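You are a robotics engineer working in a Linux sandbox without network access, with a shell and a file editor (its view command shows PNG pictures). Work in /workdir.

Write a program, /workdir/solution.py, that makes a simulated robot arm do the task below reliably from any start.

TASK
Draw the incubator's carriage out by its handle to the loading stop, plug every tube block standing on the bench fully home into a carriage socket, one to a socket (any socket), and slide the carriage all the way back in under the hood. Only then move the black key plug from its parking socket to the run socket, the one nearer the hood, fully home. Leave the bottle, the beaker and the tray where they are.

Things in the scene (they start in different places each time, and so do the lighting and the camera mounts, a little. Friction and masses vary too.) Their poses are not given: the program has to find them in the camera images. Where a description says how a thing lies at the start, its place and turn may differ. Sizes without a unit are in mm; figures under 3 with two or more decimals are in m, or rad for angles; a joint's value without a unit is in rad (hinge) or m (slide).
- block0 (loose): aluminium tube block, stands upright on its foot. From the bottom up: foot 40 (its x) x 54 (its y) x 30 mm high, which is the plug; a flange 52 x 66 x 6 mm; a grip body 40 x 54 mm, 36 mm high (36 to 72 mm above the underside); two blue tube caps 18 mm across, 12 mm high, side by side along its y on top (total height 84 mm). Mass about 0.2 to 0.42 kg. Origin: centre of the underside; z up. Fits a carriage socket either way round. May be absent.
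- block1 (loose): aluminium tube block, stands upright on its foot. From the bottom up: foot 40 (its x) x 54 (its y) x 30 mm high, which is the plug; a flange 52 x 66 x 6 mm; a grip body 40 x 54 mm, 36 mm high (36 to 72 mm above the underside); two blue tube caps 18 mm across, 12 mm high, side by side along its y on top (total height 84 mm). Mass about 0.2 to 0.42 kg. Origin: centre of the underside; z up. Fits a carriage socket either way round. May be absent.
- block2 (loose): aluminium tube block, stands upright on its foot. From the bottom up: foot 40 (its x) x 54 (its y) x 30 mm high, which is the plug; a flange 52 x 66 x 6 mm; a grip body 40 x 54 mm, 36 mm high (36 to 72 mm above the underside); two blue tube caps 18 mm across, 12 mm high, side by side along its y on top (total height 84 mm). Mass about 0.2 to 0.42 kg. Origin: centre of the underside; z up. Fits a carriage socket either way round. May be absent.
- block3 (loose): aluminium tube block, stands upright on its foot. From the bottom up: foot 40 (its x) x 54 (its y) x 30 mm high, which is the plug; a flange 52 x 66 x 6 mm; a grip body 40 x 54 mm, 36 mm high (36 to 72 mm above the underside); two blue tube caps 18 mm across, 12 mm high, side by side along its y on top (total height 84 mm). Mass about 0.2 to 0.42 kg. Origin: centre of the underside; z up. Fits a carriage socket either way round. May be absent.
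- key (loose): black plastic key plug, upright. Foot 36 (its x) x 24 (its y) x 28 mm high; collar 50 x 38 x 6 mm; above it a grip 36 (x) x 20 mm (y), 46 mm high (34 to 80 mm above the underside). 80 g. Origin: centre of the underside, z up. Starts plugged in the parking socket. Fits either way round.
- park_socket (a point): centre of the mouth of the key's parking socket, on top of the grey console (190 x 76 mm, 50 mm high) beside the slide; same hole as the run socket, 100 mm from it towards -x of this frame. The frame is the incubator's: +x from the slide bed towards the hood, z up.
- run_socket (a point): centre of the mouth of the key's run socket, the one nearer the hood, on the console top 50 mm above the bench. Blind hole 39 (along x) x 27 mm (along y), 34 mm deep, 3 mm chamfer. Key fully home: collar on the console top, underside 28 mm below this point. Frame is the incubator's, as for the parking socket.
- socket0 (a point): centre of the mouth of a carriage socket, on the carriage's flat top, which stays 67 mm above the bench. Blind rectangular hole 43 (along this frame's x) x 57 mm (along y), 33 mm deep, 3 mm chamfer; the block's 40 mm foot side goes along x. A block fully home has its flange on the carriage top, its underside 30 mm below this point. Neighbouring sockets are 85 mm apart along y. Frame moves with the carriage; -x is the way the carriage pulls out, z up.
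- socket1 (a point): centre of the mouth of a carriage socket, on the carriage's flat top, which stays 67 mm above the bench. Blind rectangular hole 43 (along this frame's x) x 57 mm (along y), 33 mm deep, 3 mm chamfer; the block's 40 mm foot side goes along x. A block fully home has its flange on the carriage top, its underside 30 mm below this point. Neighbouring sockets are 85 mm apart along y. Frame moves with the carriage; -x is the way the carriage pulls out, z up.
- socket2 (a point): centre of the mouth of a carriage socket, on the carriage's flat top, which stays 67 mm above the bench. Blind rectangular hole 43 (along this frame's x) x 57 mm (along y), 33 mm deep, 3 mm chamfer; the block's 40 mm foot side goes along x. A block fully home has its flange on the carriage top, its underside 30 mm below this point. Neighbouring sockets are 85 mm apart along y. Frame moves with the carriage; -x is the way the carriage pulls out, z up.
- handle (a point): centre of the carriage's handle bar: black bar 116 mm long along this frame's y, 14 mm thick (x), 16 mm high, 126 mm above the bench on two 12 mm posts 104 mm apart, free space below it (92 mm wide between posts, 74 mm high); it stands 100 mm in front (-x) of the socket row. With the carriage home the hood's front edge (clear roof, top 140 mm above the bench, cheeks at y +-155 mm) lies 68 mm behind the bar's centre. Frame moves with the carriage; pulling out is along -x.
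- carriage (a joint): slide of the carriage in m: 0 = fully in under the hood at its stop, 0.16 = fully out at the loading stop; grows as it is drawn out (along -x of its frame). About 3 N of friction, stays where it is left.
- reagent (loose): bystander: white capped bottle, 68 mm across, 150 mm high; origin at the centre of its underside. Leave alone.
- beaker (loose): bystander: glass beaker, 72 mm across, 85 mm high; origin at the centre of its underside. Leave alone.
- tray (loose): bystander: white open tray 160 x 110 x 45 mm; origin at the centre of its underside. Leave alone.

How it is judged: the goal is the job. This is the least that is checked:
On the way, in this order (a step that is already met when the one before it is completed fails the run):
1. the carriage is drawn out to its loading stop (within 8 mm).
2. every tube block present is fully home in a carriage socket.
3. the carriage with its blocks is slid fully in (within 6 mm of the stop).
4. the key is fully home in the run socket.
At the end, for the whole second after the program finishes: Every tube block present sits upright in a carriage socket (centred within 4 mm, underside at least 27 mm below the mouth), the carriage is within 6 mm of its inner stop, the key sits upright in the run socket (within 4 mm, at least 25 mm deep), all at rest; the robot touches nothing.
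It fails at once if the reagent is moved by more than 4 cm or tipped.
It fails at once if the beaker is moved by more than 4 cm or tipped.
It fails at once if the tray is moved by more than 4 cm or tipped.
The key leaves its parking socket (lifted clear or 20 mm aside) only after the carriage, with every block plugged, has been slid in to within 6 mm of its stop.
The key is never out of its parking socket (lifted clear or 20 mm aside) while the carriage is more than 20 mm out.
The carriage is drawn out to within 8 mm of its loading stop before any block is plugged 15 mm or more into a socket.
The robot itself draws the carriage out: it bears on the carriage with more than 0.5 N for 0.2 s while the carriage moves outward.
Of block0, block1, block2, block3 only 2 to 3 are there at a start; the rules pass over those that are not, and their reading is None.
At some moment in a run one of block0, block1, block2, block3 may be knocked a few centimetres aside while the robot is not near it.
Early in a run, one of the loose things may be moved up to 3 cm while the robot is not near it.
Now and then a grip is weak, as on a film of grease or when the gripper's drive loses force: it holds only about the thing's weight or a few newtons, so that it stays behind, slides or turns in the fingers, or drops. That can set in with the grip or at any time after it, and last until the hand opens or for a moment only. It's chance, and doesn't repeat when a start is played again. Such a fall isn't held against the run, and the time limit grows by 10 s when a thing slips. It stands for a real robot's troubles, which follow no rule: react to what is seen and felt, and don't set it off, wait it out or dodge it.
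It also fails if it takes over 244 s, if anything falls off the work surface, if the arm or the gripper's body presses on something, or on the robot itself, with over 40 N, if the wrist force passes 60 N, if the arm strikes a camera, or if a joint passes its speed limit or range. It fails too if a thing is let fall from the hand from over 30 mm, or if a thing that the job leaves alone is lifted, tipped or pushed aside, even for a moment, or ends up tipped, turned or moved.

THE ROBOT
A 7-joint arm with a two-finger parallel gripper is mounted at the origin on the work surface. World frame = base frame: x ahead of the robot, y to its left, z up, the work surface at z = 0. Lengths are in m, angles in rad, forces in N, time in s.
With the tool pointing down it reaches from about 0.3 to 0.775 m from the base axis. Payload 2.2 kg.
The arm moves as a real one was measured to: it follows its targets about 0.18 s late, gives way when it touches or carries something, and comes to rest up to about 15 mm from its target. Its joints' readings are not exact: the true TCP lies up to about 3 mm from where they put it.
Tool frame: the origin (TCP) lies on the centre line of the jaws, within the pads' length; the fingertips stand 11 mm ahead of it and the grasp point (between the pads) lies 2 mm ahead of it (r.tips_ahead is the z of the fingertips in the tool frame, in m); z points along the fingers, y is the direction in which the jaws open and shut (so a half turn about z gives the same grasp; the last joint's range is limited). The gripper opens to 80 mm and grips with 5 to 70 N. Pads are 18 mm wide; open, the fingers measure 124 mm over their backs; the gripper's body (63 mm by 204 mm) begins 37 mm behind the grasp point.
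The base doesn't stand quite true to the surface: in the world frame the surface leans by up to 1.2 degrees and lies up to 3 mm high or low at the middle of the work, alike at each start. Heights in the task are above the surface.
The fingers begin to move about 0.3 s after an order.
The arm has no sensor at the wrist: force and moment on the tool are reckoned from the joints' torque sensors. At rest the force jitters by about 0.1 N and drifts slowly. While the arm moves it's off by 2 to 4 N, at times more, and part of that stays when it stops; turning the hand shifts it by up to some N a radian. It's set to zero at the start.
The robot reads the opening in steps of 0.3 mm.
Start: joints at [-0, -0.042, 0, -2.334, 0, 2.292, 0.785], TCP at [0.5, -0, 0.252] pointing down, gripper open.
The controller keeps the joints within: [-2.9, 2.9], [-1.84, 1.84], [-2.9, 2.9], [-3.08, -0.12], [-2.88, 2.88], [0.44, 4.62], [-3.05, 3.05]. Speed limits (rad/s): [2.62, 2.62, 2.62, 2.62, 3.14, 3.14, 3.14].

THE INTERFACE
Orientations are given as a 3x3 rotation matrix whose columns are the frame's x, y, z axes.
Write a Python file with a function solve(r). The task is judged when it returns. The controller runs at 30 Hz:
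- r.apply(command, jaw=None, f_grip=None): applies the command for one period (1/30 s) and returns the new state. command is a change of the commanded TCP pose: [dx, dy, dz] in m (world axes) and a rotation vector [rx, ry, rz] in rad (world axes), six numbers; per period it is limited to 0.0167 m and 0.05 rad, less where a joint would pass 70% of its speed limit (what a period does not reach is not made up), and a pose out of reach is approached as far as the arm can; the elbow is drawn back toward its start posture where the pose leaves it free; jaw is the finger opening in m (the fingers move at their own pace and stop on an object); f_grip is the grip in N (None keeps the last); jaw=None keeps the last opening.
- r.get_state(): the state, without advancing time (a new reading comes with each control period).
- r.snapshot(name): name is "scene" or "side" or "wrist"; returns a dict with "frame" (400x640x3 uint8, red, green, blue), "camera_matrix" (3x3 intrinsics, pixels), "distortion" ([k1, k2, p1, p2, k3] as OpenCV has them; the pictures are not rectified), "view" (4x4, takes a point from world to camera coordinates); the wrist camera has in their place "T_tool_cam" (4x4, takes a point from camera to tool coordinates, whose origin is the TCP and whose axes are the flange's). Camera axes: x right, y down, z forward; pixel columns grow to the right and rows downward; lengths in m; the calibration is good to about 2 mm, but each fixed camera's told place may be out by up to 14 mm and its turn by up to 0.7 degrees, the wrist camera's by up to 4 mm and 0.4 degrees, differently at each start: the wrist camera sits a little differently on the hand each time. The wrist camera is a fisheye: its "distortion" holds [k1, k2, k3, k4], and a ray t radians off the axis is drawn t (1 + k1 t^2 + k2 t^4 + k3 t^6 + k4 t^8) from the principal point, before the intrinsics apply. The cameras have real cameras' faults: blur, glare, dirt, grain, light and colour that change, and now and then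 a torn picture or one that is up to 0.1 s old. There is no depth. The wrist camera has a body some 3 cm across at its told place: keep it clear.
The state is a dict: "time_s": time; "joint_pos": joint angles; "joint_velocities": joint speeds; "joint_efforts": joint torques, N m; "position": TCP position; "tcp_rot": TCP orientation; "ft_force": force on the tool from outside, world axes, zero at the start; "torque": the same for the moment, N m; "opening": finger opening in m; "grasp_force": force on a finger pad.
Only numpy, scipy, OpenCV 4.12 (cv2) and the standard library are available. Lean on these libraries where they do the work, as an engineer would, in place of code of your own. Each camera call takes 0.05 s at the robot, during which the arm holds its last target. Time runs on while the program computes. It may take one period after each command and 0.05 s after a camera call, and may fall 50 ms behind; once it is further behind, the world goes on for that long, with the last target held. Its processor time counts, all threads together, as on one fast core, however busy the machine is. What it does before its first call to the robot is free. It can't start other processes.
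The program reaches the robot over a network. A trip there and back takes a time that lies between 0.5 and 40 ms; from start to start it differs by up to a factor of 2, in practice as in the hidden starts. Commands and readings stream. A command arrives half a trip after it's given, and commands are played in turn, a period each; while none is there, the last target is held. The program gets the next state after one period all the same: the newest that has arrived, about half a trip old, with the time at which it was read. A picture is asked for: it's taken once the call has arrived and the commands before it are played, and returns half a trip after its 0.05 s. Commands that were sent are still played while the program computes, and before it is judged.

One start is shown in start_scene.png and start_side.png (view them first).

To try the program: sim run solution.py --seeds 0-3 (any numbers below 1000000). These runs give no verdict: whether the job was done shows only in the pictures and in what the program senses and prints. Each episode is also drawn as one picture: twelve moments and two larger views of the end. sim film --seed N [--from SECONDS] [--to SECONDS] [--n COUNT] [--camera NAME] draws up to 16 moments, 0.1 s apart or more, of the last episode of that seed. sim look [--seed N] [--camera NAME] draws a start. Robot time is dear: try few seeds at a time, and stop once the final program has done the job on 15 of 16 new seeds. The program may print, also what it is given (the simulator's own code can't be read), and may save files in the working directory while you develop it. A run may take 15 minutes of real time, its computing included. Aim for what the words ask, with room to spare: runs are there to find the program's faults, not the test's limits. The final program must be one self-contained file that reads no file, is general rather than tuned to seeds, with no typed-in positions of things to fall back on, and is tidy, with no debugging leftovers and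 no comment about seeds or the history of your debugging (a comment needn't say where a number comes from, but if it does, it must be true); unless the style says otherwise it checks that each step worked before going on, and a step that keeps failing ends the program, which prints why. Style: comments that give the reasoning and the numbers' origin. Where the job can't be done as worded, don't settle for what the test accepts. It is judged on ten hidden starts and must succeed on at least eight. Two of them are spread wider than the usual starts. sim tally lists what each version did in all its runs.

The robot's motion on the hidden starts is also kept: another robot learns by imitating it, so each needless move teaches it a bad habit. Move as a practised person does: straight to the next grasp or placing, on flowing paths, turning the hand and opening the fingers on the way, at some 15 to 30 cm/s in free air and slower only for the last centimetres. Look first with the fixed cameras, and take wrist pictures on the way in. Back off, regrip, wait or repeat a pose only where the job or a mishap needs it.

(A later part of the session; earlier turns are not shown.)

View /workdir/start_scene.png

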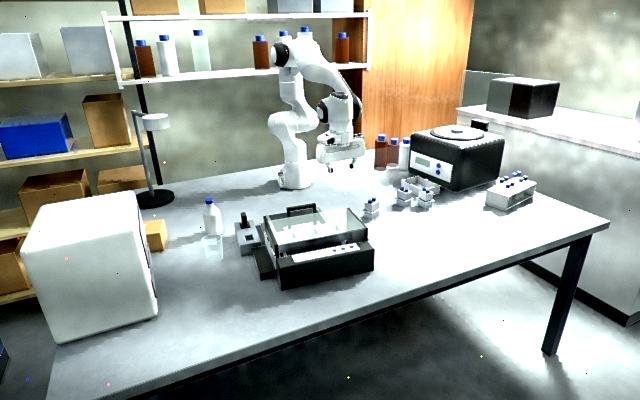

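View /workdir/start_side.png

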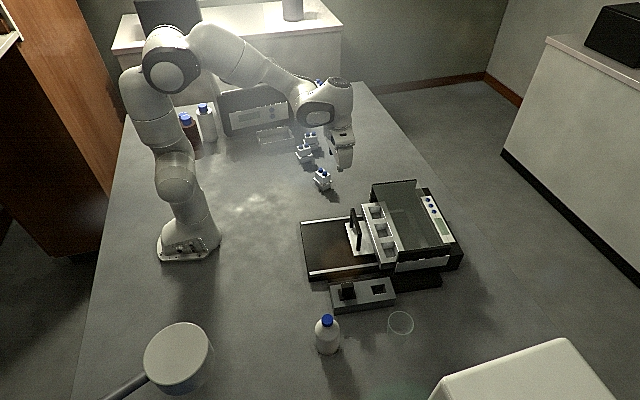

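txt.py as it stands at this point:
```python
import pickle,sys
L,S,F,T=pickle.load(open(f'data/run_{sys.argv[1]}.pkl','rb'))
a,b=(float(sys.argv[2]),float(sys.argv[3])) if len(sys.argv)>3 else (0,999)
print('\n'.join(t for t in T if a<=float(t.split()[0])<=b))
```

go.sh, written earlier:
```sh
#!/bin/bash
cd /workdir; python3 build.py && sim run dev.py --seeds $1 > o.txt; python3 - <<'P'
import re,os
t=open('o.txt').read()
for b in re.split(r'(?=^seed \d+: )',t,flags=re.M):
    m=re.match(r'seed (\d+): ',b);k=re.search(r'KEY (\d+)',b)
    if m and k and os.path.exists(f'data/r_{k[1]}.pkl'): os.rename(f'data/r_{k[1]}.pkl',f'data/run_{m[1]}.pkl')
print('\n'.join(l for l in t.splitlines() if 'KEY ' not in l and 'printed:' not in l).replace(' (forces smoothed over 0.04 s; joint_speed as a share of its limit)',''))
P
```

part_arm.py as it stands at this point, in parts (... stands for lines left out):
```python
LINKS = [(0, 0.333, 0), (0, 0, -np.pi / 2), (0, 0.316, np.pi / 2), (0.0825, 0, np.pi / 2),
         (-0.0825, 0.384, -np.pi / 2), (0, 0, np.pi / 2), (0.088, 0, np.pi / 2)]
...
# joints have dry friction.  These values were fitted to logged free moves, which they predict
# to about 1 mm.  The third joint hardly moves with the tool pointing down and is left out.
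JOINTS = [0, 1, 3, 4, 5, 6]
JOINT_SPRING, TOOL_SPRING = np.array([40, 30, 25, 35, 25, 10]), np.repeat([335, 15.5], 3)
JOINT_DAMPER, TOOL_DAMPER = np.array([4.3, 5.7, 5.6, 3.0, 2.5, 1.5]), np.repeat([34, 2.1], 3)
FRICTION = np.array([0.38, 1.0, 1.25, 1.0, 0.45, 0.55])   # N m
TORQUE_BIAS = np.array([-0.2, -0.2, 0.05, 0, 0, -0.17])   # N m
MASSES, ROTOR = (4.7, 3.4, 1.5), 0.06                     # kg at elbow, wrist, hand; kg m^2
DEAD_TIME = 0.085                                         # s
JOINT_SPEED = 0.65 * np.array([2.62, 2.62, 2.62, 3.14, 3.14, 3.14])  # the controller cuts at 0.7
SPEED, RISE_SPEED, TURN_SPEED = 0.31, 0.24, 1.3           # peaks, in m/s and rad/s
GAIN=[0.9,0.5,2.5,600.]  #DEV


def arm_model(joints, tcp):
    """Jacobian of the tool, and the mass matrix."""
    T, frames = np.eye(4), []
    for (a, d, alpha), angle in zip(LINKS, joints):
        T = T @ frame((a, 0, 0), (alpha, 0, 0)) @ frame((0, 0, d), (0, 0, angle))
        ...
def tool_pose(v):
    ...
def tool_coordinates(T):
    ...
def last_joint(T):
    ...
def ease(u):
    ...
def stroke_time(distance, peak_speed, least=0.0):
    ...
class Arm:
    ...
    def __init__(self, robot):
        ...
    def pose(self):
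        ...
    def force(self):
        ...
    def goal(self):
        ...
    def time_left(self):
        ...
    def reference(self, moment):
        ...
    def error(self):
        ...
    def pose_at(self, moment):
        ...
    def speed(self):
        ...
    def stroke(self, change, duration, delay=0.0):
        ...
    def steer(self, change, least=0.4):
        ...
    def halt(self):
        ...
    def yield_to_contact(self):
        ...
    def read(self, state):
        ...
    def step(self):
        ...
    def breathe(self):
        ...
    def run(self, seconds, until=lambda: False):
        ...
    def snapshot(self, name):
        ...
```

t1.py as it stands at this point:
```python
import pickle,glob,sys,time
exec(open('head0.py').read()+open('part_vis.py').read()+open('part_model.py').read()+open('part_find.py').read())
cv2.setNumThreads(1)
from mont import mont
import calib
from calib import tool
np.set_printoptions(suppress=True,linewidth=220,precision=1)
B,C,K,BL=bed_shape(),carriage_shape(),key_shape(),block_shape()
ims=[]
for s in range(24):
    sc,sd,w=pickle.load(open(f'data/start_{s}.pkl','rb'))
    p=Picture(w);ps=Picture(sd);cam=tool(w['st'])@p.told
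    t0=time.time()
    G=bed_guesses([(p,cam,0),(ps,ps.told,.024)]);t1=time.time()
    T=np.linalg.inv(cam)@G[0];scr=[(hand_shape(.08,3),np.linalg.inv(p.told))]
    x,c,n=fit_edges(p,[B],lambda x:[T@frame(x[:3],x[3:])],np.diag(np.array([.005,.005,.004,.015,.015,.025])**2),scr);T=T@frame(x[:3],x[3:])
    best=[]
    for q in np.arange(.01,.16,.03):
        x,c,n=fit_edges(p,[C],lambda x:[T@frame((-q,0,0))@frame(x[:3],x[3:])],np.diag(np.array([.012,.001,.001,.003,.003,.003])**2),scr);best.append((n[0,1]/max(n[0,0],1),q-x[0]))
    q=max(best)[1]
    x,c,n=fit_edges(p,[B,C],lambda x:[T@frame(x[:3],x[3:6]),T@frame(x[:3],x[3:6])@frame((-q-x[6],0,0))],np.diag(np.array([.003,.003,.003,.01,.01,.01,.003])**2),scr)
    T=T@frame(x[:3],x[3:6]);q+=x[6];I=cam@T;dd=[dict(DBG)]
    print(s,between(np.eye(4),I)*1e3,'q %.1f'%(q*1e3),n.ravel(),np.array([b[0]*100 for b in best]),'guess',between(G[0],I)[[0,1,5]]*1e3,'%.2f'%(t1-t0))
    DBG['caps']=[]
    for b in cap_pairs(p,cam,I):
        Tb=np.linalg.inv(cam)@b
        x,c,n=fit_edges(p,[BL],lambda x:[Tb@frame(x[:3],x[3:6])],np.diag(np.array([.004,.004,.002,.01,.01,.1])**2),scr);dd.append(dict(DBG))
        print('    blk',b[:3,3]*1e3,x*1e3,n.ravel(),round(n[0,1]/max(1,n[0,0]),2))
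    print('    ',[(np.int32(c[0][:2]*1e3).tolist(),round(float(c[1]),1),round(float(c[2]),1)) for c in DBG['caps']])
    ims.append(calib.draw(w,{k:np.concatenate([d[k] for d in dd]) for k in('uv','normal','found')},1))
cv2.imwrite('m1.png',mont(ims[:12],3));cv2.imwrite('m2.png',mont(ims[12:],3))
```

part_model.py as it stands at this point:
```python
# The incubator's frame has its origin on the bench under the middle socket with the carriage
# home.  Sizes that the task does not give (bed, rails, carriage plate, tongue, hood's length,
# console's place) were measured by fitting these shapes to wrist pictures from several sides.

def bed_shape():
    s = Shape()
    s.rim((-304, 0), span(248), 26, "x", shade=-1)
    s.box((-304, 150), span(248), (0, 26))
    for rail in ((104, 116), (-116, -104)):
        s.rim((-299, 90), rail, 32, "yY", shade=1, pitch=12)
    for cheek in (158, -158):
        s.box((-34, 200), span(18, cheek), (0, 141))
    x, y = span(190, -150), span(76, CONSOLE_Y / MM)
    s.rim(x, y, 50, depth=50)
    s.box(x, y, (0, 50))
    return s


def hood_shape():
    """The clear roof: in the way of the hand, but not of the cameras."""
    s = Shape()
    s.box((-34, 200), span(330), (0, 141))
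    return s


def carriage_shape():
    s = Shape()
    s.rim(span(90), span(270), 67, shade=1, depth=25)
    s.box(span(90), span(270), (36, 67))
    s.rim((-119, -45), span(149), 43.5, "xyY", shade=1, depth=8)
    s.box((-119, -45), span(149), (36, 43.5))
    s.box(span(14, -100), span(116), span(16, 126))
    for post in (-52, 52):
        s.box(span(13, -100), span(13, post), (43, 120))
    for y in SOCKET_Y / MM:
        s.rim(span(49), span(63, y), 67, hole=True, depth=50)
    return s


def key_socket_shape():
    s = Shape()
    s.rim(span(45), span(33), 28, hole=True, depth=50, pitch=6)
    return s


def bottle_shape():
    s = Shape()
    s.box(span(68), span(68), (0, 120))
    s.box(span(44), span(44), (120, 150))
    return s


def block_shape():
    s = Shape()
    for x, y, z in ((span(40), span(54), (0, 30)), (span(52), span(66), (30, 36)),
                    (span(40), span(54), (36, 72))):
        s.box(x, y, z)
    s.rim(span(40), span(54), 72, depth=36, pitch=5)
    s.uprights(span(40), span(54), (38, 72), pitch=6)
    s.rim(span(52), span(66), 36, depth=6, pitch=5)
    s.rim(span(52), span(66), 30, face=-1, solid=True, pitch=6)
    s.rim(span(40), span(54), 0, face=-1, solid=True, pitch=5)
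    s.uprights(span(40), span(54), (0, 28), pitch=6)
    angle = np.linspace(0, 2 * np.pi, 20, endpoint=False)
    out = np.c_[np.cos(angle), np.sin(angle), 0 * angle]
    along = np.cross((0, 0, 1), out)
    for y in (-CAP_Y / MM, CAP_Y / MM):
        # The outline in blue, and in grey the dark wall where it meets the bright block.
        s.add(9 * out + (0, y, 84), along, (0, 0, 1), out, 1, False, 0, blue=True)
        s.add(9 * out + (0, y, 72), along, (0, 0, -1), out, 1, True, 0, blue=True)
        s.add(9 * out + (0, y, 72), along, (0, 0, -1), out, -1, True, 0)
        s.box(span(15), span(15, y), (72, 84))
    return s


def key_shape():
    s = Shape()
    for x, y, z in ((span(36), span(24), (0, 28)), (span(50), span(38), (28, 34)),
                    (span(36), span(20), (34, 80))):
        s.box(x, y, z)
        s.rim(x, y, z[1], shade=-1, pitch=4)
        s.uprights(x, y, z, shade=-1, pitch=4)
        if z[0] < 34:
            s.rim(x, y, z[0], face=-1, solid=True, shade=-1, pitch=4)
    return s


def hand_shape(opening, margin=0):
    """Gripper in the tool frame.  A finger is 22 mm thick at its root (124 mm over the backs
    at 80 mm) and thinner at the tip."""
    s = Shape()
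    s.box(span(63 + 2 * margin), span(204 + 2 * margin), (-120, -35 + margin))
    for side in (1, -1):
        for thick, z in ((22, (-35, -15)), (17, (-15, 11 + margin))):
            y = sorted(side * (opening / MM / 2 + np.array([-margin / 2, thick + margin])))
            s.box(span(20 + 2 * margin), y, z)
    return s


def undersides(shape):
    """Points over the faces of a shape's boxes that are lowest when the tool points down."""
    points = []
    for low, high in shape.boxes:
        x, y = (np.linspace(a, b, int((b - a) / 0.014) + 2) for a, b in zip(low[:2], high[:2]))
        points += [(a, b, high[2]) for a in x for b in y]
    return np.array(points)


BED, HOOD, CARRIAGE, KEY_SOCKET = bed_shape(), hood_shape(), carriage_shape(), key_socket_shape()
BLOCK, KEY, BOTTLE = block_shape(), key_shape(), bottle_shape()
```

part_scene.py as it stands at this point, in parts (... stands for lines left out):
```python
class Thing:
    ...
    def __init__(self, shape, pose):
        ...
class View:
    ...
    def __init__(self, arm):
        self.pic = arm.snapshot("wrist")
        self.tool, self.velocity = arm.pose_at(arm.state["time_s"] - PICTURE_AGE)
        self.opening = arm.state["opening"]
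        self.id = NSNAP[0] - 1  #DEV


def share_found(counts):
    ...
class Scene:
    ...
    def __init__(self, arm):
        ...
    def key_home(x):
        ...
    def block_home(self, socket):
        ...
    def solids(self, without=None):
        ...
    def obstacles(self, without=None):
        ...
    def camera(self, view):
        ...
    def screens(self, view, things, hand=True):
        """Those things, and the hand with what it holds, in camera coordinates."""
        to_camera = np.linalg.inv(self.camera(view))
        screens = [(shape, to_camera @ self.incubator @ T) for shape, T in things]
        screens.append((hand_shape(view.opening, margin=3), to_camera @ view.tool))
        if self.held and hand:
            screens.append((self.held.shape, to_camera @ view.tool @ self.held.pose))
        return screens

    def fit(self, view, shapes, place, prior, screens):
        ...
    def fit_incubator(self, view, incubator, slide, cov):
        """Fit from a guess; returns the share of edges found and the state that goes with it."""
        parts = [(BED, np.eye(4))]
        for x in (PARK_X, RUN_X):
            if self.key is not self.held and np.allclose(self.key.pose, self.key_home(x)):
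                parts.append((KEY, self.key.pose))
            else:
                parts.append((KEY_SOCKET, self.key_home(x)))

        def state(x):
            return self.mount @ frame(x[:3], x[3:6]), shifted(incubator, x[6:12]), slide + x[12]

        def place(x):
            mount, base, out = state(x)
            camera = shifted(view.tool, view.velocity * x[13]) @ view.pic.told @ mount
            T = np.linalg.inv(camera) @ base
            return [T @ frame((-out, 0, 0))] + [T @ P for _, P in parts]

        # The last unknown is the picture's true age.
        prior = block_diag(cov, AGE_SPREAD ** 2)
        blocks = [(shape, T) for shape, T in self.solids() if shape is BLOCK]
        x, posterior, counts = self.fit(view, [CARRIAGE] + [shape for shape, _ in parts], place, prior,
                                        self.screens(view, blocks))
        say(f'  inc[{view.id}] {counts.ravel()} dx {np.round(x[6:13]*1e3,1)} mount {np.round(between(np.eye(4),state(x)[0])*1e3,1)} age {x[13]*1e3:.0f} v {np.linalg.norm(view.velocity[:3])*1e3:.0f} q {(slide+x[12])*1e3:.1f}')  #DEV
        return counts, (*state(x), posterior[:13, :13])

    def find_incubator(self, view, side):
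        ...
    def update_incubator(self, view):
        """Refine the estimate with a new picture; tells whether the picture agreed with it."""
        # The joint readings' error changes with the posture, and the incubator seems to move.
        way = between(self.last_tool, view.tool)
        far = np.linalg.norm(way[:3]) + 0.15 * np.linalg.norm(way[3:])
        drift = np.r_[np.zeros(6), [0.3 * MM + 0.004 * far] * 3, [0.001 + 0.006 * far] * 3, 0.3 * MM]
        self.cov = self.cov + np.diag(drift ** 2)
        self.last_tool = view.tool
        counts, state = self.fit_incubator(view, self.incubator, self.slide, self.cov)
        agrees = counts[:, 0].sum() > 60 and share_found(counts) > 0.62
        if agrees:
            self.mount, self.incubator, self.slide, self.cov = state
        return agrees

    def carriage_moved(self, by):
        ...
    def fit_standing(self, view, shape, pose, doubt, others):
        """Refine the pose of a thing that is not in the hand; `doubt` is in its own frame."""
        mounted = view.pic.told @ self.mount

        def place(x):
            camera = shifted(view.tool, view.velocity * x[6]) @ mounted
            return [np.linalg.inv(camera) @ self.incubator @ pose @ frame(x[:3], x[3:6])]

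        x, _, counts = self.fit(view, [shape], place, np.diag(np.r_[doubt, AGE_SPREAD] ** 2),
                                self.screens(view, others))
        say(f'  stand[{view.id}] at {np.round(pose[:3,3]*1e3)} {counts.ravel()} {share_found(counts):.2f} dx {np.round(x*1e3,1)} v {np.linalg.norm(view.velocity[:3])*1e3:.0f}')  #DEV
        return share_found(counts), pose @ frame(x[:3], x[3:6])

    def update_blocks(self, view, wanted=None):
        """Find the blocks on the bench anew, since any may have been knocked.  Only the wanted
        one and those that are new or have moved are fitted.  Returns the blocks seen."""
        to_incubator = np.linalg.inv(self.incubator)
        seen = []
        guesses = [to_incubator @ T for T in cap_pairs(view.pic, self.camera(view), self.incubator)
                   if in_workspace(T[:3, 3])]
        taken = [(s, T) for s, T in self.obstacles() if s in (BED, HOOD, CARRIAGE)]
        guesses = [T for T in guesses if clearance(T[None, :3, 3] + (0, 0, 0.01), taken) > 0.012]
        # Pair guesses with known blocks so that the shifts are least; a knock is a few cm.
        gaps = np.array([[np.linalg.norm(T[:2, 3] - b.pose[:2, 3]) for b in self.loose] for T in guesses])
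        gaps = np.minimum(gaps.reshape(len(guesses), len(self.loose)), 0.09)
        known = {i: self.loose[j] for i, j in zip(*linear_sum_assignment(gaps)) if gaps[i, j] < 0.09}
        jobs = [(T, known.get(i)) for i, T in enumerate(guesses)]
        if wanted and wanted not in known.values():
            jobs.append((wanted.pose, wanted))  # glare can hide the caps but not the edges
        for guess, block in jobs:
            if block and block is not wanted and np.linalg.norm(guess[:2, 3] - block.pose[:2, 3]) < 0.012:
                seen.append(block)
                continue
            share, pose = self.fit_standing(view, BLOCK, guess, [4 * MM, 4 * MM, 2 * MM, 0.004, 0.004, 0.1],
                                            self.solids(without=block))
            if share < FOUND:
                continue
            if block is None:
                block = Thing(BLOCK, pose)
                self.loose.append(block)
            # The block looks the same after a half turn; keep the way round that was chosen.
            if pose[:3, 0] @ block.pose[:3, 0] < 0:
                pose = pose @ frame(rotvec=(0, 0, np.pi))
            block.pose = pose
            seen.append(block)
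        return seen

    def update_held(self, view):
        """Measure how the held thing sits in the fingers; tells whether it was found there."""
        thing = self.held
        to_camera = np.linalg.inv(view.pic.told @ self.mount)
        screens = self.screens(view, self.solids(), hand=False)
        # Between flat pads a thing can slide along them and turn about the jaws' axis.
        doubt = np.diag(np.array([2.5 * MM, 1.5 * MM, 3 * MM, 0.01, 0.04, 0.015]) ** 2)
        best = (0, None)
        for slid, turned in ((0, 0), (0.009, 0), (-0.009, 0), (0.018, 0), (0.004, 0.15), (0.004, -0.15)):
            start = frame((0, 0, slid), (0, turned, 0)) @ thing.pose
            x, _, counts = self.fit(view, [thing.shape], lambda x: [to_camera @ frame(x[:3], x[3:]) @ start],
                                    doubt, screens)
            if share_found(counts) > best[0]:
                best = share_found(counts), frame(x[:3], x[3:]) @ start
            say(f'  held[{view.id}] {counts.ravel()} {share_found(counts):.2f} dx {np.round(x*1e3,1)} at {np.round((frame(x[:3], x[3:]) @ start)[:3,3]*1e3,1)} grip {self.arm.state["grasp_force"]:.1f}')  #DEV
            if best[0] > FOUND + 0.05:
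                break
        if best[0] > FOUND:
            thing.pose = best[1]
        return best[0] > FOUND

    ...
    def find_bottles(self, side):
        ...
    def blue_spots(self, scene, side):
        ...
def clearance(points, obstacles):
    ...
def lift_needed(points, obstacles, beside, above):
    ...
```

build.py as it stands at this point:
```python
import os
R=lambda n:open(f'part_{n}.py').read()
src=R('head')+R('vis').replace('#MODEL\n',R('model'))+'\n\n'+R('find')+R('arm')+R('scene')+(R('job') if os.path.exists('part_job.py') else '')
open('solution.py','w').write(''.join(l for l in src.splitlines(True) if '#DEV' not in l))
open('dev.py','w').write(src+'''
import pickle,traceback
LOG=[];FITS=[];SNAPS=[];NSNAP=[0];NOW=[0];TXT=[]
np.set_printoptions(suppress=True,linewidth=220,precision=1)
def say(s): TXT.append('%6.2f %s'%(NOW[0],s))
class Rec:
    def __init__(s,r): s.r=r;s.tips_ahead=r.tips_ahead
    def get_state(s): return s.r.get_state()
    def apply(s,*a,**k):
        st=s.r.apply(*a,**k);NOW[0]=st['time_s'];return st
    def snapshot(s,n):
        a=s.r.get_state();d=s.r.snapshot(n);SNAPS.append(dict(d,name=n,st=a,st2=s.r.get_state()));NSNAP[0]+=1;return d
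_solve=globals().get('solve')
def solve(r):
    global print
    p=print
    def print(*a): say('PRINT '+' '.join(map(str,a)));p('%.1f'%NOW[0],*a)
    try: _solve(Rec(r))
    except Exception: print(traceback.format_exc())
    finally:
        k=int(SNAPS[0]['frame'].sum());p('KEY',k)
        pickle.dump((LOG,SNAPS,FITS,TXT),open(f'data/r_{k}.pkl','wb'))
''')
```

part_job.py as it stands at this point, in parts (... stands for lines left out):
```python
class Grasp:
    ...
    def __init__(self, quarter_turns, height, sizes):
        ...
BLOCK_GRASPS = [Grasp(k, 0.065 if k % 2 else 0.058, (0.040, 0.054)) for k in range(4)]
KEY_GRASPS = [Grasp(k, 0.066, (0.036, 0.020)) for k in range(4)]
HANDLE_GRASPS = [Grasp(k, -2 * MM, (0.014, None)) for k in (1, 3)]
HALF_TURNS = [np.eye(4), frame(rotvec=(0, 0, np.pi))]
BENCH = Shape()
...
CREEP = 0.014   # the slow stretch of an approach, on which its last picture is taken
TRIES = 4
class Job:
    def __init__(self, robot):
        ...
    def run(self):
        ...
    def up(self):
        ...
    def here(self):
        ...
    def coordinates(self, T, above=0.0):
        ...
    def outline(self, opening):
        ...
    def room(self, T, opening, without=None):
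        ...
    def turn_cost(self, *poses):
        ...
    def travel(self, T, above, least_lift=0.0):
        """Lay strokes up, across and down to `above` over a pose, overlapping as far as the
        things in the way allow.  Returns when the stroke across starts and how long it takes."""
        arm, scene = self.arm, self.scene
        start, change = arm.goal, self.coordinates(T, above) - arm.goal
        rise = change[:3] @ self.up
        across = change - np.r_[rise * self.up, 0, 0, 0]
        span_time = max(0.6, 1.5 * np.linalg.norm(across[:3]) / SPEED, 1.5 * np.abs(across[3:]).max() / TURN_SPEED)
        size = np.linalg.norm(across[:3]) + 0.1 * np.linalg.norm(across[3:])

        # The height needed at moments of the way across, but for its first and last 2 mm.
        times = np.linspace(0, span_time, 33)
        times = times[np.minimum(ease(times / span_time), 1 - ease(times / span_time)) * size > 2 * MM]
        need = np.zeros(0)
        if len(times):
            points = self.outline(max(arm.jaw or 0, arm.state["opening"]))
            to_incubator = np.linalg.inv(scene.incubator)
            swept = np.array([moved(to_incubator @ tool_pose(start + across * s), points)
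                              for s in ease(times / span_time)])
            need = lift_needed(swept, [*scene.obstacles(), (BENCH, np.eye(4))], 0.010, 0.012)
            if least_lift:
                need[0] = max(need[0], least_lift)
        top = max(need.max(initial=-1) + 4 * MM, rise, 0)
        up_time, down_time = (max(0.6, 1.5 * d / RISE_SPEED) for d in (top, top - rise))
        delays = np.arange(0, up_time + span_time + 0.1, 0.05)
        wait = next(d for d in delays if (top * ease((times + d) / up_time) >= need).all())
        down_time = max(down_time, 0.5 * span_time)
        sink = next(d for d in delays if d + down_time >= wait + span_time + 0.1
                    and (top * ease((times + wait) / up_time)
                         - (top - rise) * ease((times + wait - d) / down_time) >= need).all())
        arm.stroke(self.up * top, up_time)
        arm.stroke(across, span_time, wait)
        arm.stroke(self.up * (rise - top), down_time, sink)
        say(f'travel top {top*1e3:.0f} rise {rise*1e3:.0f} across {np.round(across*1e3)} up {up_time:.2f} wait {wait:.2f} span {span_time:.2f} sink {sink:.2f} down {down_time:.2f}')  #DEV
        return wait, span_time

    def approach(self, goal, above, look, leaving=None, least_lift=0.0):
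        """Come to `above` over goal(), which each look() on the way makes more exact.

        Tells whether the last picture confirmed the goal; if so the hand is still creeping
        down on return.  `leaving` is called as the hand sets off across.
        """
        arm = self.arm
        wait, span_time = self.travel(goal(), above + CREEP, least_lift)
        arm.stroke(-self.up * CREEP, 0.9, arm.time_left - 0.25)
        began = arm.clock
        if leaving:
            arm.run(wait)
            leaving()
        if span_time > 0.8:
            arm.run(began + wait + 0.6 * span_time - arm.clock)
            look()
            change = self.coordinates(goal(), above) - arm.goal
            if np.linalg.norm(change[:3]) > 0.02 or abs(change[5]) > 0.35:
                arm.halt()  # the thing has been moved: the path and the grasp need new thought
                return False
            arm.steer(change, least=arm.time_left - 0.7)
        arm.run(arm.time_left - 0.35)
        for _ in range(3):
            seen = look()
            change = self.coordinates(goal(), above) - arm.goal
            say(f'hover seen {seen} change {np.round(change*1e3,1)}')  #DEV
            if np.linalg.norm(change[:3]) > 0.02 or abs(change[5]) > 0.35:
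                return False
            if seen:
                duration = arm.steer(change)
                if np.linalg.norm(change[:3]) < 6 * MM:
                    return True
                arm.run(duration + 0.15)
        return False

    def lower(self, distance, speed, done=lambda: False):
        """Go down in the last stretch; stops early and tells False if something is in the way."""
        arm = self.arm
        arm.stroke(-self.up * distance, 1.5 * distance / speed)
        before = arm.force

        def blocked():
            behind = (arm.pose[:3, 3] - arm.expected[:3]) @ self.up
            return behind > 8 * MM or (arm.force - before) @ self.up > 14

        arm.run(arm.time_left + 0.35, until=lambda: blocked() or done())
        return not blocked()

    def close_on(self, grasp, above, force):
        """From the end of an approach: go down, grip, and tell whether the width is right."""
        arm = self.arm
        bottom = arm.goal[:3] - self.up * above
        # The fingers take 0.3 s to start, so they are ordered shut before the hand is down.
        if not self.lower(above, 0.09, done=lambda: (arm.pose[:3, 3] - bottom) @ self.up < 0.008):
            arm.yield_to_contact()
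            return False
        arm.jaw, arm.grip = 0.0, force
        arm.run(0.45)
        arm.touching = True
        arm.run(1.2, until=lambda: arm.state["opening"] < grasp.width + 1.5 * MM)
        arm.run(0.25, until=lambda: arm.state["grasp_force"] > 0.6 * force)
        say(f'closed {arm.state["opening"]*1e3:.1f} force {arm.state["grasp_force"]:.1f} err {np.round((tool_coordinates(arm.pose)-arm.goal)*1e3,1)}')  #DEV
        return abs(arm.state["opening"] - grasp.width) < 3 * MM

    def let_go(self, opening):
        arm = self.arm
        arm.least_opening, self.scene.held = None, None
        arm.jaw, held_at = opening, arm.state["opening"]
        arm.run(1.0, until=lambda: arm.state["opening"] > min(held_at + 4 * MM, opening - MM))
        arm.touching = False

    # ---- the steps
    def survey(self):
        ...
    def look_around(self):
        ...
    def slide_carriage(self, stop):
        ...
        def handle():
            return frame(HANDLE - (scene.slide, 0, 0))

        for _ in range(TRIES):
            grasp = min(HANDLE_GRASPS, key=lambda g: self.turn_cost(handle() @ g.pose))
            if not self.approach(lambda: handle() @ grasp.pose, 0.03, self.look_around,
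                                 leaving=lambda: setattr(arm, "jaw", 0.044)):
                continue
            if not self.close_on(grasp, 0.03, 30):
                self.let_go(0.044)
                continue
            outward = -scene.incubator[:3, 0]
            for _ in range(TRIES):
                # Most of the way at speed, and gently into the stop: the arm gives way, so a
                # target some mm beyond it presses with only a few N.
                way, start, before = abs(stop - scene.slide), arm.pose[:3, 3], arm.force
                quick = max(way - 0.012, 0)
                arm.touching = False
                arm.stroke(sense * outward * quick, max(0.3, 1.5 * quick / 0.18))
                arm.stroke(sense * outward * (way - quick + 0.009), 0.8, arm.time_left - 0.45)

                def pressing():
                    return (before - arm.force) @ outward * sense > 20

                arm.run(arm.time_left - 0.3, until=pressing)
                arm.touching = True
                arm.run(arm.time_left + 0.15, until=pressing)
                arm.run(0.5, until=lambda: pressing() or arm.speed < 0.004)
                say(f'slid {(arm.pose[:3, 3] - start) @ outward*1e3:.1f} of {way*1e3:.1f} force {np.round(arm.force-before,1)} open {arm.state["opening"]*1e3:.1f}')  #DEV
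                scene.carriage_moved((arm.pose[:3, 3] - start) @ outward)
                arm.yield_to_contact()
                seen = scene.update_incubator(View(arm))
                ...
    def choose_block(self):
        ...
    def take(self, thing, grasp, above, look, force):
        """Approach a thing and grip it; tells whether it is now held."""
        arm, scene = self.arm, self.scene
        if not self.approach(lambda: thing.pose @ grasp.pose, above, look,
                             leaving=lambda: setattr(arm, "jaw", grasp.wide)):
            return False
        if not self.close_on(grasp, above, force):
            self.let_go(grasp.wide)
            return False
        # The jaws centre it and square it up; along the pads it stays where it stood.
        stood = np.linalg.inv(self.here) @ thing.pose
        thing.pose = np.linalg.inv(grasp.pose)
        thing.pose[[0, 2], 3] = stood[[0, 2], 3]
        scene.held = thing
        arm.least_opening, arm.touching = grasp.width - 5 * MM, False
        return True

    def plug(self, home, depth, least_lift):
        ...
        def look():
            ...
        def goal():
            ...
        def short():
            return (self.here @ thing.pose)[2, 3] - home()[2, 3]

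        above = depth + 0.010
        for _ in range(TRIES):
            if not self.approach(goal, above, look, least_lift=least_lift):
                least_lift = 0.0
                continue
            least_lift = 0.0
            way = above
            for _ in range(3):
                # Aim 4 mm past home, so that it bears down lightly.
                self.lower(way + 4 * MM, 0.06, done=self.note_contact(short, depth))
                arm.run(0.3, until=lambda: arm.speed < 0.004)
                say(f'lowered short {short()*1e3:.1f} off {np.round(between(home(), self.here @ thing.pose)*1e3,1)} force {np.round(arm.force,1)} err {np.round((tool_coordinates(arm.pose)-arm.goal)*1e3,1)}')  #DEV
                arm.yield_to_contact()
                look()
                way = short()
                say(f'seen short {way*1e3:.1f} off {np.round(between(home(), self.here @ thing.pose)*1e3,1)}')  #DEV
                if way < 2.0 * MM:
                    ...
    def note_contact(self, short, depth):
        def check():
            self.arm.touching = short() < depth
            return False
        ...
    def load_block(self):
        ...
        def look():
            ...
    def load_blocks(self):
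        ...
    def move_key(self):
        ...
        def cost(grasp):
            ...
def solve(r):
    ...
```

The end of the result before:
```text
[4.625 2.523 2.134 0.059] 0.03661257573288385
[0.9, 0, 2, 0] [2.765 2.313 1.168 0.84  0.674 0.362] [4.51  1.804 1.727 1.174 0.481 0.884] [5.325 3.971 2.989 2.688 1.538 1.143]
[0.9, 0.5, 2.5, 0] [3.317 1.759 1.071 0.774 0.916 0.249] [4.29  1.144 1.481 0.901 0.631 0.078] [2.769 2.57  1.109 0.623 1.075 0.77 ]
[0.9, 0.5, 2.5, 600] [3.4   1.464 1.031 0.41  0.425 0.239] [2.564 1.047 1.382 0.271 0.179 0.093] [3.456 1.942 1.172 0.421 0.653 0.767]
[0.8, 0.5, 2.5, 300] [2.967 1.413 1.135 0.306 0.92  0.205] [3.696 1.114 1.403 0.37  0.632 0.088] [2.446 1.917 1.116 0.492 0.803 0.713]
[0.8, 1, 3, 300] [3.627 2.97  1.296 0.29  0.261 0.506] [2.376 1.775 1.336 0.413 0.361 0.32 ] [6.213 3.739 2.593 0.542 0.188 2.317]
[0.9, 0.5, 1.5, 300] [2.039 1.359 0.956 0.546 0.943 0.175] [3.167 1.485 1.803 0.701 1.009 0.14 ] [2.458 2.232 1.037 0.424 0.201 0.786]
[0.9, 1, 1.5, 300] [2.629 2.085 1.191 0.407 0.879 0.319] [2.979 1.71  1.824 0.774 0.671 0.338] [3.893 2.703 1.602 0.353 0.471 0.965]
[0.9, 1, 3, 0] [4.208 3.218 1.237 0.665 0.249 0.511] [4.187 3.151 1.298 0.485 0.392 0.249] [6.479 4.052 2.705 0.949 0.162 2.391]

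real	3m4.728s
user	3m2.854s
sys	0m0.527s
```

```bash
cd /workdir; python3 - <<'E'
import re
def sub(f,*pairs):
    s=open(f).read()
    for a,b in pairs:
        assert a in s,(f,a)
        s=s.replace(a,b)
    open(f,'w').write(s)
sub('part_arm.py',("GAIN=[0.9,0.5,2.5,600.]  #DEV\n",""),("GAIN[3] *","400 *"),("GAIN[2] *","1.8 *"),("GAIN[0] *","0.85 *"),("GAIN[1] *","0.5 *"),("(4.7, 3.4, 1.5)","(4.6, 2.5, 2.1)"))
sub('part_model.py',('''        # The outline in blue, and in grey the dark wall where it meets the bright block.
''','''        # The top's outline in blue, and in grey the dark ring in which the cap sits.
'''),('''        s.add(9 * out + (0, y, 72), along, (0, 0, -1), out, 1, True, 0, blue=True)
        s.add(9 * out + (0, y, 72), along,''','''        s.add(10.8 * out + (0, y, 72), along,'''),
('''    for x, y, z in ((span(36), span(24), (0, 28)), (span(50), span(38), (28, 34)),
                    (span(36), span(20), (34, 80))):
''','''    # The grip's edges are rounded, so its outline lies about 1 mm inside its box.
    for x, y, z in ((span(36), span(24), (0, 28)), (span(49.5), span(37.5), (28, 34)),
                    (span(34.5), span(18.5), (34, 79))):
'''),("s.uprights(x, y, z, shade=-1, pitch=4)","s.uprights(x, y, (z[0] + 25 * (z[0] == 34), z[1]), shade=-1, pitch=4)"),
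('''def hand_shape(opening, margin=0):
    """Gripper in the tool frame.  A finger is 22 mm thick at its root (124 mm over the backs
    at 80 mm) and thinner at the tip."""
    s = Shape()
    s.box(span(63 + 2 * margin), span(204 + 2 * margin), (-120, -35 + margin))
''','''def hand_shape(opening, seen=False):
    """Gripper in the tool frame.  A finger is 22 mm thick at its root (124 mm over the backs
    at 80 mm) and thinner at the tip.  As the wrist camera sees it, the body's rounded edge
    hides less than its box would, and the fingers get a margin for the mount's error."""
    s = Shape()
    margin = 3 if seen else 0
    s.box(span(63), span(204), (-120, -44 if seen else -35))
'''))
sub('part_scene.py',("hand_shape(view.opening, margin=3)","hand_shape(view.opening, seen=True)"),
('''        self.id = NSNAP''','''        self.timing = AGE_SPREAD  # doubt about the picture's age
        self.id = NSNAP'''),
("prior = block_diag(cov, AGE_SPREAD ** 2)","prior = block_diag(cov, view.timing ** 2)"),
("np.r_[doubt, AGE_SPREAD]","np.r_[doubt, view.timing]"),
("        return counts, (*state(x), posterior[:13, :13])","""        if share_found(counts) > 0.55 and counts[:, 0].sum() > 60:
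            view.tool = shifted(view.tool, view.velocity * x[13])
            view.timing = np.sqrt(posterior[13, 13])
        return counts, (*state(x), posterior[:13, :13])"""),
("share_found(counts) > 0.62","share_found(counts) > FOUND"),
('''            if block and block is not wanted and np.linalg.norm(guess[:2, 3] - block.pose[:2, 3]) < 0.012:
                seen.append(block)
                continue
            share, pose = self.fit_standing(view, BLOCK, guess, [4 * MM, 4 * MM, 2 * MM, 0.004, 0.004, 0.1],
                                            self.solids(without=block))
''','''            # A stale picture from a moving hand shows everything shifted.
            slack = 0.012 + 3 * view.timing * np.linalg.norm(view.velocity[:3])
            unmoved = block and np.linalg.norm(guess[:2, 3] - block.pose[:2, 3]) < slack
            if unmoved and block is not wanted:
                seen.append(block)
                continue
            others, share = self.solids(without=block), 0
            if unmoved:
                level = frame((*block.pose[:2, 3], 0), (0, 0, heading(block.pose)))
                share, pose = self.fit_standing(view, BLOCK, level, [3 * MM, 3 * MM, 2 * MM, 0.004, 0.004, 0.05], others)
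            if share < FOUND + 0.1:
                share, pose = max((share, share and pose), self.fit_standing(
                    view, BLOCK, guess, [4 * MM, 4 * MM, 2 * MM, 0.004, 0.004, 0.12], others), key=lambda f: f[0])
'''),
("doubt = np.diag(np.array([2.5 * MM, 1.5 * MM, 3 * MM, 0.01, 0.04, 0.015]) ** 2)","doubt = np.diag(np.array([2 * MM, 1.2 * MM, 2.5 * MM, 0.007, 0.02, 0.01]) ** 2)"),
("((0, 0), (0.009, 0), (-0.009, 0), (0.018, 0), (0.004, 0.15), (0.004, -0.15))","((0, 0), (0.008, 0), (0.002, 0.08), (0.002, -0.08), (0.016, 0), (-0.008, 0), (0.024, 0))"),
("            if share_found(counts) > best[0]:\n","            # Another way of sitting must fit clearly better than the last known one.\n            if share_found(counts) > best[0] + 0.08:\n"),
)
sub('part_job.py',
("span_time = max(0.6, 1.5 * np.linalg.norm(across[:3]) / SPEED, 1.5 * np.abs(across[3:]).max() / TURN_SPEED)","span_time = max(stroke_time(np.linalg.norm(across[:3]), SPEED, 0.8),\n                        stroke_time(np.abs(across[3:]).max(), TURN_SPEED))"),
("(max(0.6, 1.5 * d / RISE_SPEED) for d in (top, top - rise))","(stroke_time(d, RISE_SPEED, 0.75) for d in (top, top - rise))"),
("0.010, 0.012)\n","0.010,\n                               0.02 if scene.held and scene.held is not scene.key else 0.012)\n"),
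("arm.stroke(-self.up * CREEP, 0.9, arm.time_left - 0.25)","arm.stroke(-self.up * CREEP, 1.0, arm.time_left - 0.45)"),
("if span_time > 0.8:","if span_time > 1.0:"),("0.6 * span_time","0.65 * span_time"),
("least=arm.time_left - 0.7)","least=max(arm.time_left - 0.7, 0.4))"),
("arm.run(arm.time_left - 0.35)","arm.run(arm.time_left - 0.5)"),
("        arm.stroke(-self.up * distance, 1.5 * distance / speed)\n        before = arm.force\n","        arm.stroke(-self.up * distance, stroke_time(distance, speed, 0.5))\n        before = arm.force\n"),
("            behind = (arm.pose[:3, 3] - arm.expected[:3]) @ self.up\n            return behind > 8 * MM or (arm.force - before) @ self.up > 14\n","            behind = -arm.error[:3] @ self.up\n            return behind > 14 * MM or (behind > 4 * MM and (arm.force - before) @ self.up > 12)\n"),
("arm.run(arm.time_left + 0.35, until=lambda: blocked() or done())","arm.run(arm.time_left + 0.1, until=lambda: done() or blocked())"),
("self.lower(above, 0.09, done=lambda: (arm.pose[:3, 3] - bottom) @ self.up < 0.008)","self.lower(above, 0.10, done=lambda: (arm.pose[:3, 3] - bottom) @ self.up < 0.010)"),
("        arm.touching = False\n\n    # ---- the steps","        arm.touching, arm.load = False, np.zeros(3)\n\n    # ---- the steps"),
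("                arm.touching = False\n                arm.stroke(sense * outward * quick, max(0.3, 1.5 * quick / 0.18))\n                arm.stroke(sense * outward * (way - quick + 0.009), 0.8, arm.time_left - 0.45)",
 "                arm.touching, arm.load = False, -3.0 * sense * outward\n                arm.stroke(sense * outward * quick, stroke_time(quick, 0.2, 0.4))\n                arm.stroke(sense * outward * (way - quick + 0.008), 1.1, arm.time_left - 0.6)"),
("arm.run(arm.time_left - 0.3, until=pressing)","arm.run(arm.time_left - 0.5, until=pressing)"),
("arm.run(arm.time_left + 0.15, until=pressing)","arm.run(arm.time_left - 0.1, until=pressing)"),
("                arm.yield_to_contact()\n                seen =","                arm.yield_to_contact()\n                arm.load = np.zeros(3)\n                seen ="),
("arm.least_opening, arm.touching = grasp.width - 5 * MM, False","arm.least_opening, arm.touching = 10 * MM, False\n        arm.load = np.array([0, 0, -0.8 if thing is scene.key else -3.0])"),
("self.lower(way + 4 * MM, 0.06,","self.lower(way + 4 * MM, 0.07,"),
("if way < 2.0 * MM:","if way < 2.5 * MM:"),
("self.arm.touching = short() < depth","self.arm.touching = short() < depth - 2 * MM"),
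)
E
export OPENBLAS_NUM_THREADS=1; ./go.sh 2; python3 txt.py 2 | grep -v "inc\["; python3 trk.py 2 0 42
```

View /workdir/m2.png

```text
seed 2: ran (39.26 s, 0.42 s of it while the program computed)
  peaks: {'wrist_N': 10.76, 'joint_speed': 0.45}
    37.8 done: blocks plugged, carriage in, key in the run socket
seed 2 drawn, picture: /workdir/pics/film_27_2.png
1 run
  0.00   stand[1] at [-115.  220.   -0.] [135 121] 0.90 dx [ 0.3 -2.5 -1.1  0.1  0.1 -4.4  0.2] v 1
  0.00   stand[1] at [-326.  441.    0.] [125 109] 0.87 dx [   1.9   -0.7    0.2   -0.     0.  -120.2   -0. ] v 1
  0.00 travel top 0 rise -85 across [  86.  -67.    3.  -29.   -8. 1450.] up 0.75 wait 0.00 span 2.09 sink 1.15 down 1.05
  2.65 hover seen True change [ 0.5  0.8 -0.6  0.8  3.1 -0. ]
  3.75 closed 14.0 force 30.2 err [-0.1  0.2  0.5  0.5 -1.  -1.5]
  5.38 slid 144.1 of 144.7 force [ 6.9  2.  -0.6] open 14.0
  5.85 choose cost 2.70 blk [-115.  223.   -1.] of 2 grasp 0 socket 0 room 27
  5.85 travel top 34 rise -15 across [ 169.  204.   -4.    2.   12. 1541.] up 0.75 wait 0.25 span 2.22 sink 1.50 down 1.11
  7.75   stand[5] at [-115.  223.    0.] [122  92] 0.75 dx [-6.1  1.   0.6 -0.  -0.4 -6.7 13.5] v 193
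  8.72   stand[6] at [-109.  221.    0.] [131 111] 0.85 dx [ 4.  -2.3 -1.1  0.5 -0.3  4.9 -5.7] v 26
  8.72 hover seen True change [ 0.8  3.  -0.8  0.5 -0.3  1.1]
  9.88 closed 53.8 force 50.0 err [ 0.4 -0.3  0.5  7.2  1.3  8. ]
  9.88 travel top 93 rise 93 across [ -83. -301.    8.    0.   -0.   24.] up 0.75 wait 0.20 span 1.89 sink 1.25 down 0.94
 11.45   held[7] [94 71] 0.76 dx [ 0.7  0.2 -1.2 -2.1  0.9  3.9] at [ 1.1  0.3 59.3] grip 50.0
 12.25   held[8] [94 75] 0.80 dx [ 0.4 -0.1 -0.4 -0.8 -2.9  3. ] at [ 1.3  0.2 58.9] grip 50.0
 12.28 hover seen True change [-0.2 -0.  -0.8  0.5  2.6  3.4]
 13.55 lowered short -1.7 off [ 0.7  0.6 -1.7  1.8 -1.  -1. ] force [-3.5  0.3 -0.8] err [ 0.7  0.5  2.3  1.7 -1.2 -1. ]
 13.55   held[9] [66 58] 0.88 dx [-0.2 -0.   0.2 -0.3  1.3  1.7] at [ 1.2  0.2 59.1] grip 50.0
 13.55 seen short -1.8 off [ 1.2 -0.3 -1.8  0.1  0.5 -2.9]
 14.02 choose cost 4.15 blk [-327.  443.    0.] of 1 grasp 0 socket 1 room 254
 14.02 travel top 54 rise 20 across [-104.  545.  -14.    3.   -2. -894.] up 0.75 wait 0.30 span 3.36 sink 2.10 down 1.68
 16.65   stand[10] at [-327.  443.    0.] [111  53] 0.48 dx [ -0.1  -0.9   0.2  -0.3   0.1   1.6 -15.7] v 276
 16.72   stand[10] at [-327.  449.   -0.] [108  54] 0.50 dx [  0.1  -0.1  -0.1   0.2  -0.  -21.9   1.7] v 276
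 18.02   stand[11] at [-327.  443.    0.] [129 111] 0.86 dx [  1.1  -1.1   1.9  -0.5  -0.4 -24.5  17.1] v 29
 18.02 hover seen True change [  0.3   1.5   1.7   0.6  -0.2 -24.5]
 19.18 closed 53.8 force 49.8 err [ 0.7 -0.3  0.3  2.1  0.5 -8.7]
 19.18 travel top 89 rise 89 across [ 112. -462.   12.   -1.    0.  912.] up 0.75 wait 0.10 span 2.88 sink 1.65 down 1.44
 21.25   held[12] [93 73] 0.78 dx [ 1.6 -0.3 -2.4 -0.4 -0.9 -0. ] at [ 2.  -0.3 57.9] grip 49.8
 22.45   held[13] [93 72] 0.77 dx [ 0.1  0.  -0.1 -1.5  0.3 -0.6] at [ 2.1 -0.2 57.8] grip 49.8
 22.48 hover seen True change [-0.   1.7  1.4 -1.4  0.6  2.8]
 23.75 lowered short -0.6 off [ 1.8  2.2 -0.6  6.3 -2.9 -0.6] force [-4.2  0.4  0.8] err [ 1.8  1.7  3.4  5.9 -3.6 -0.5]
 23.75   held[14] [65 58] 0.89 dx [ 0.2 -0.  -0.   0.1  1.9 -0.1] at [ 2.4 -0.2 57.8] grip 49.8
 23.75 seen short -0.9 off [ 1.3  1.3 -0.9  6.1 -0.3 -0.2]
 24.22 travel top 76 rise 76 across [ -103.    12.    -1.    -4.     2. -1570.] up 0.75 wait 0.20 span 2.26 sink 1.45 down 1.13
 26.98 hover seen True change [-0.3  0.1 -0.1  0.1  0.7  0. ]
 28.08 closed 14.0 force 30.0 err [-0.2 -0.2  0.4 -0.7 -0.5  1.3]
 29.85 slid -159.9 of 159.1 force [-10.3  -0.2   0.6] open 14.0
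 30.32 key grasp 1 [np.float64(1.6), np.float64(0.0), np.float64(1.6), np.float64(3.1)]
 30.32 travel top 34 rise 12 across [-126. -200.    4.   -1.   -9.   -0.] up 0.75 wait 0.30 span 1.43 sink 1.10 down 0.75
 32.35 hover seen True change [-0.5 -0.3 -0.5  0.4  1.1 -0.9]
 33.45 closed 35.8 force 29.9 err [ 0.3  1.3  0.1  3.7 -1.5 -2.5]
 33.45 travel top 52 rise 52 across [ 99. -11.   1.   0.   0.   0.] up 0.75 wait 0.40 span 0.80 sink 0.60 down 0.75
 34.95   held[21] [49 31] 0.63 dx [ 0.7 -0.1  1.3  0.2 -0.3 -0.4] at [-0.9 -0.1 69.4] grip 29.9
 34.98   held[21] [58 36] 0.62 dx [-0.3 -0.6 -5.9  2.   7.5 -0.3] at [-1.3 -0.7 70.2] grip 29.9
 35.05   held[21] [53 35] 0.66 dx [ 1.9 -0.4 -1.8 -0.2 18.6  0.2] at [ 7.1 -0.4 68.1] grip 29.9
 35.08   held[21] [47 27] 0.57 dx [-0.7  0.5  0.6 -0.6 -7.7  0.6] at [-8.2  0.5 70.3] grip 29.9
 35.12   held[21] [66 25] 0.38 dx [ 2.1 -1.9  0.7  4.9 13.3 -0.6] at [ 1.7 -2.4 84.8] grip 29.9
 35.15   held[21] [39 25] 0.64 dx [1.3 0.2 1.8 0.1 8.2 1.6] at [ 0.2  0.2 61.9] grip 29.9
 35.18   held[21] [51 16] 0.31 dx [-1.8 -0.3 -0.7  1.6 -9.3 -1.1] at [-4.3 -0.4 91.3] grip 29.9
 35.22 hover seen True change [ 0.  -1.3  0.7  0.9 -0.2 -1.5]
 36.45 lowered short -0.8 off [-0.   0.1 -0.8  2.4 -1.6 -2. ] force [-2.3  2.2  0.9] err [-0.2 -0.   3.2  2.2 -1.9 -2. ]
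 36.45   held[22] [32 32] 1.00 dx [ 0.2 -0.3 -0.1 -0.  -4.7  0.1] at [-1.  -0.4 69.3] grip 29.9
 36.45 seen short -0.5 off [-0.2 -0.8 -0.5 -2.3 -2.  -2.1]
 37.82 PRINT done: blocks plugged, carriage in, key in the run socket
```

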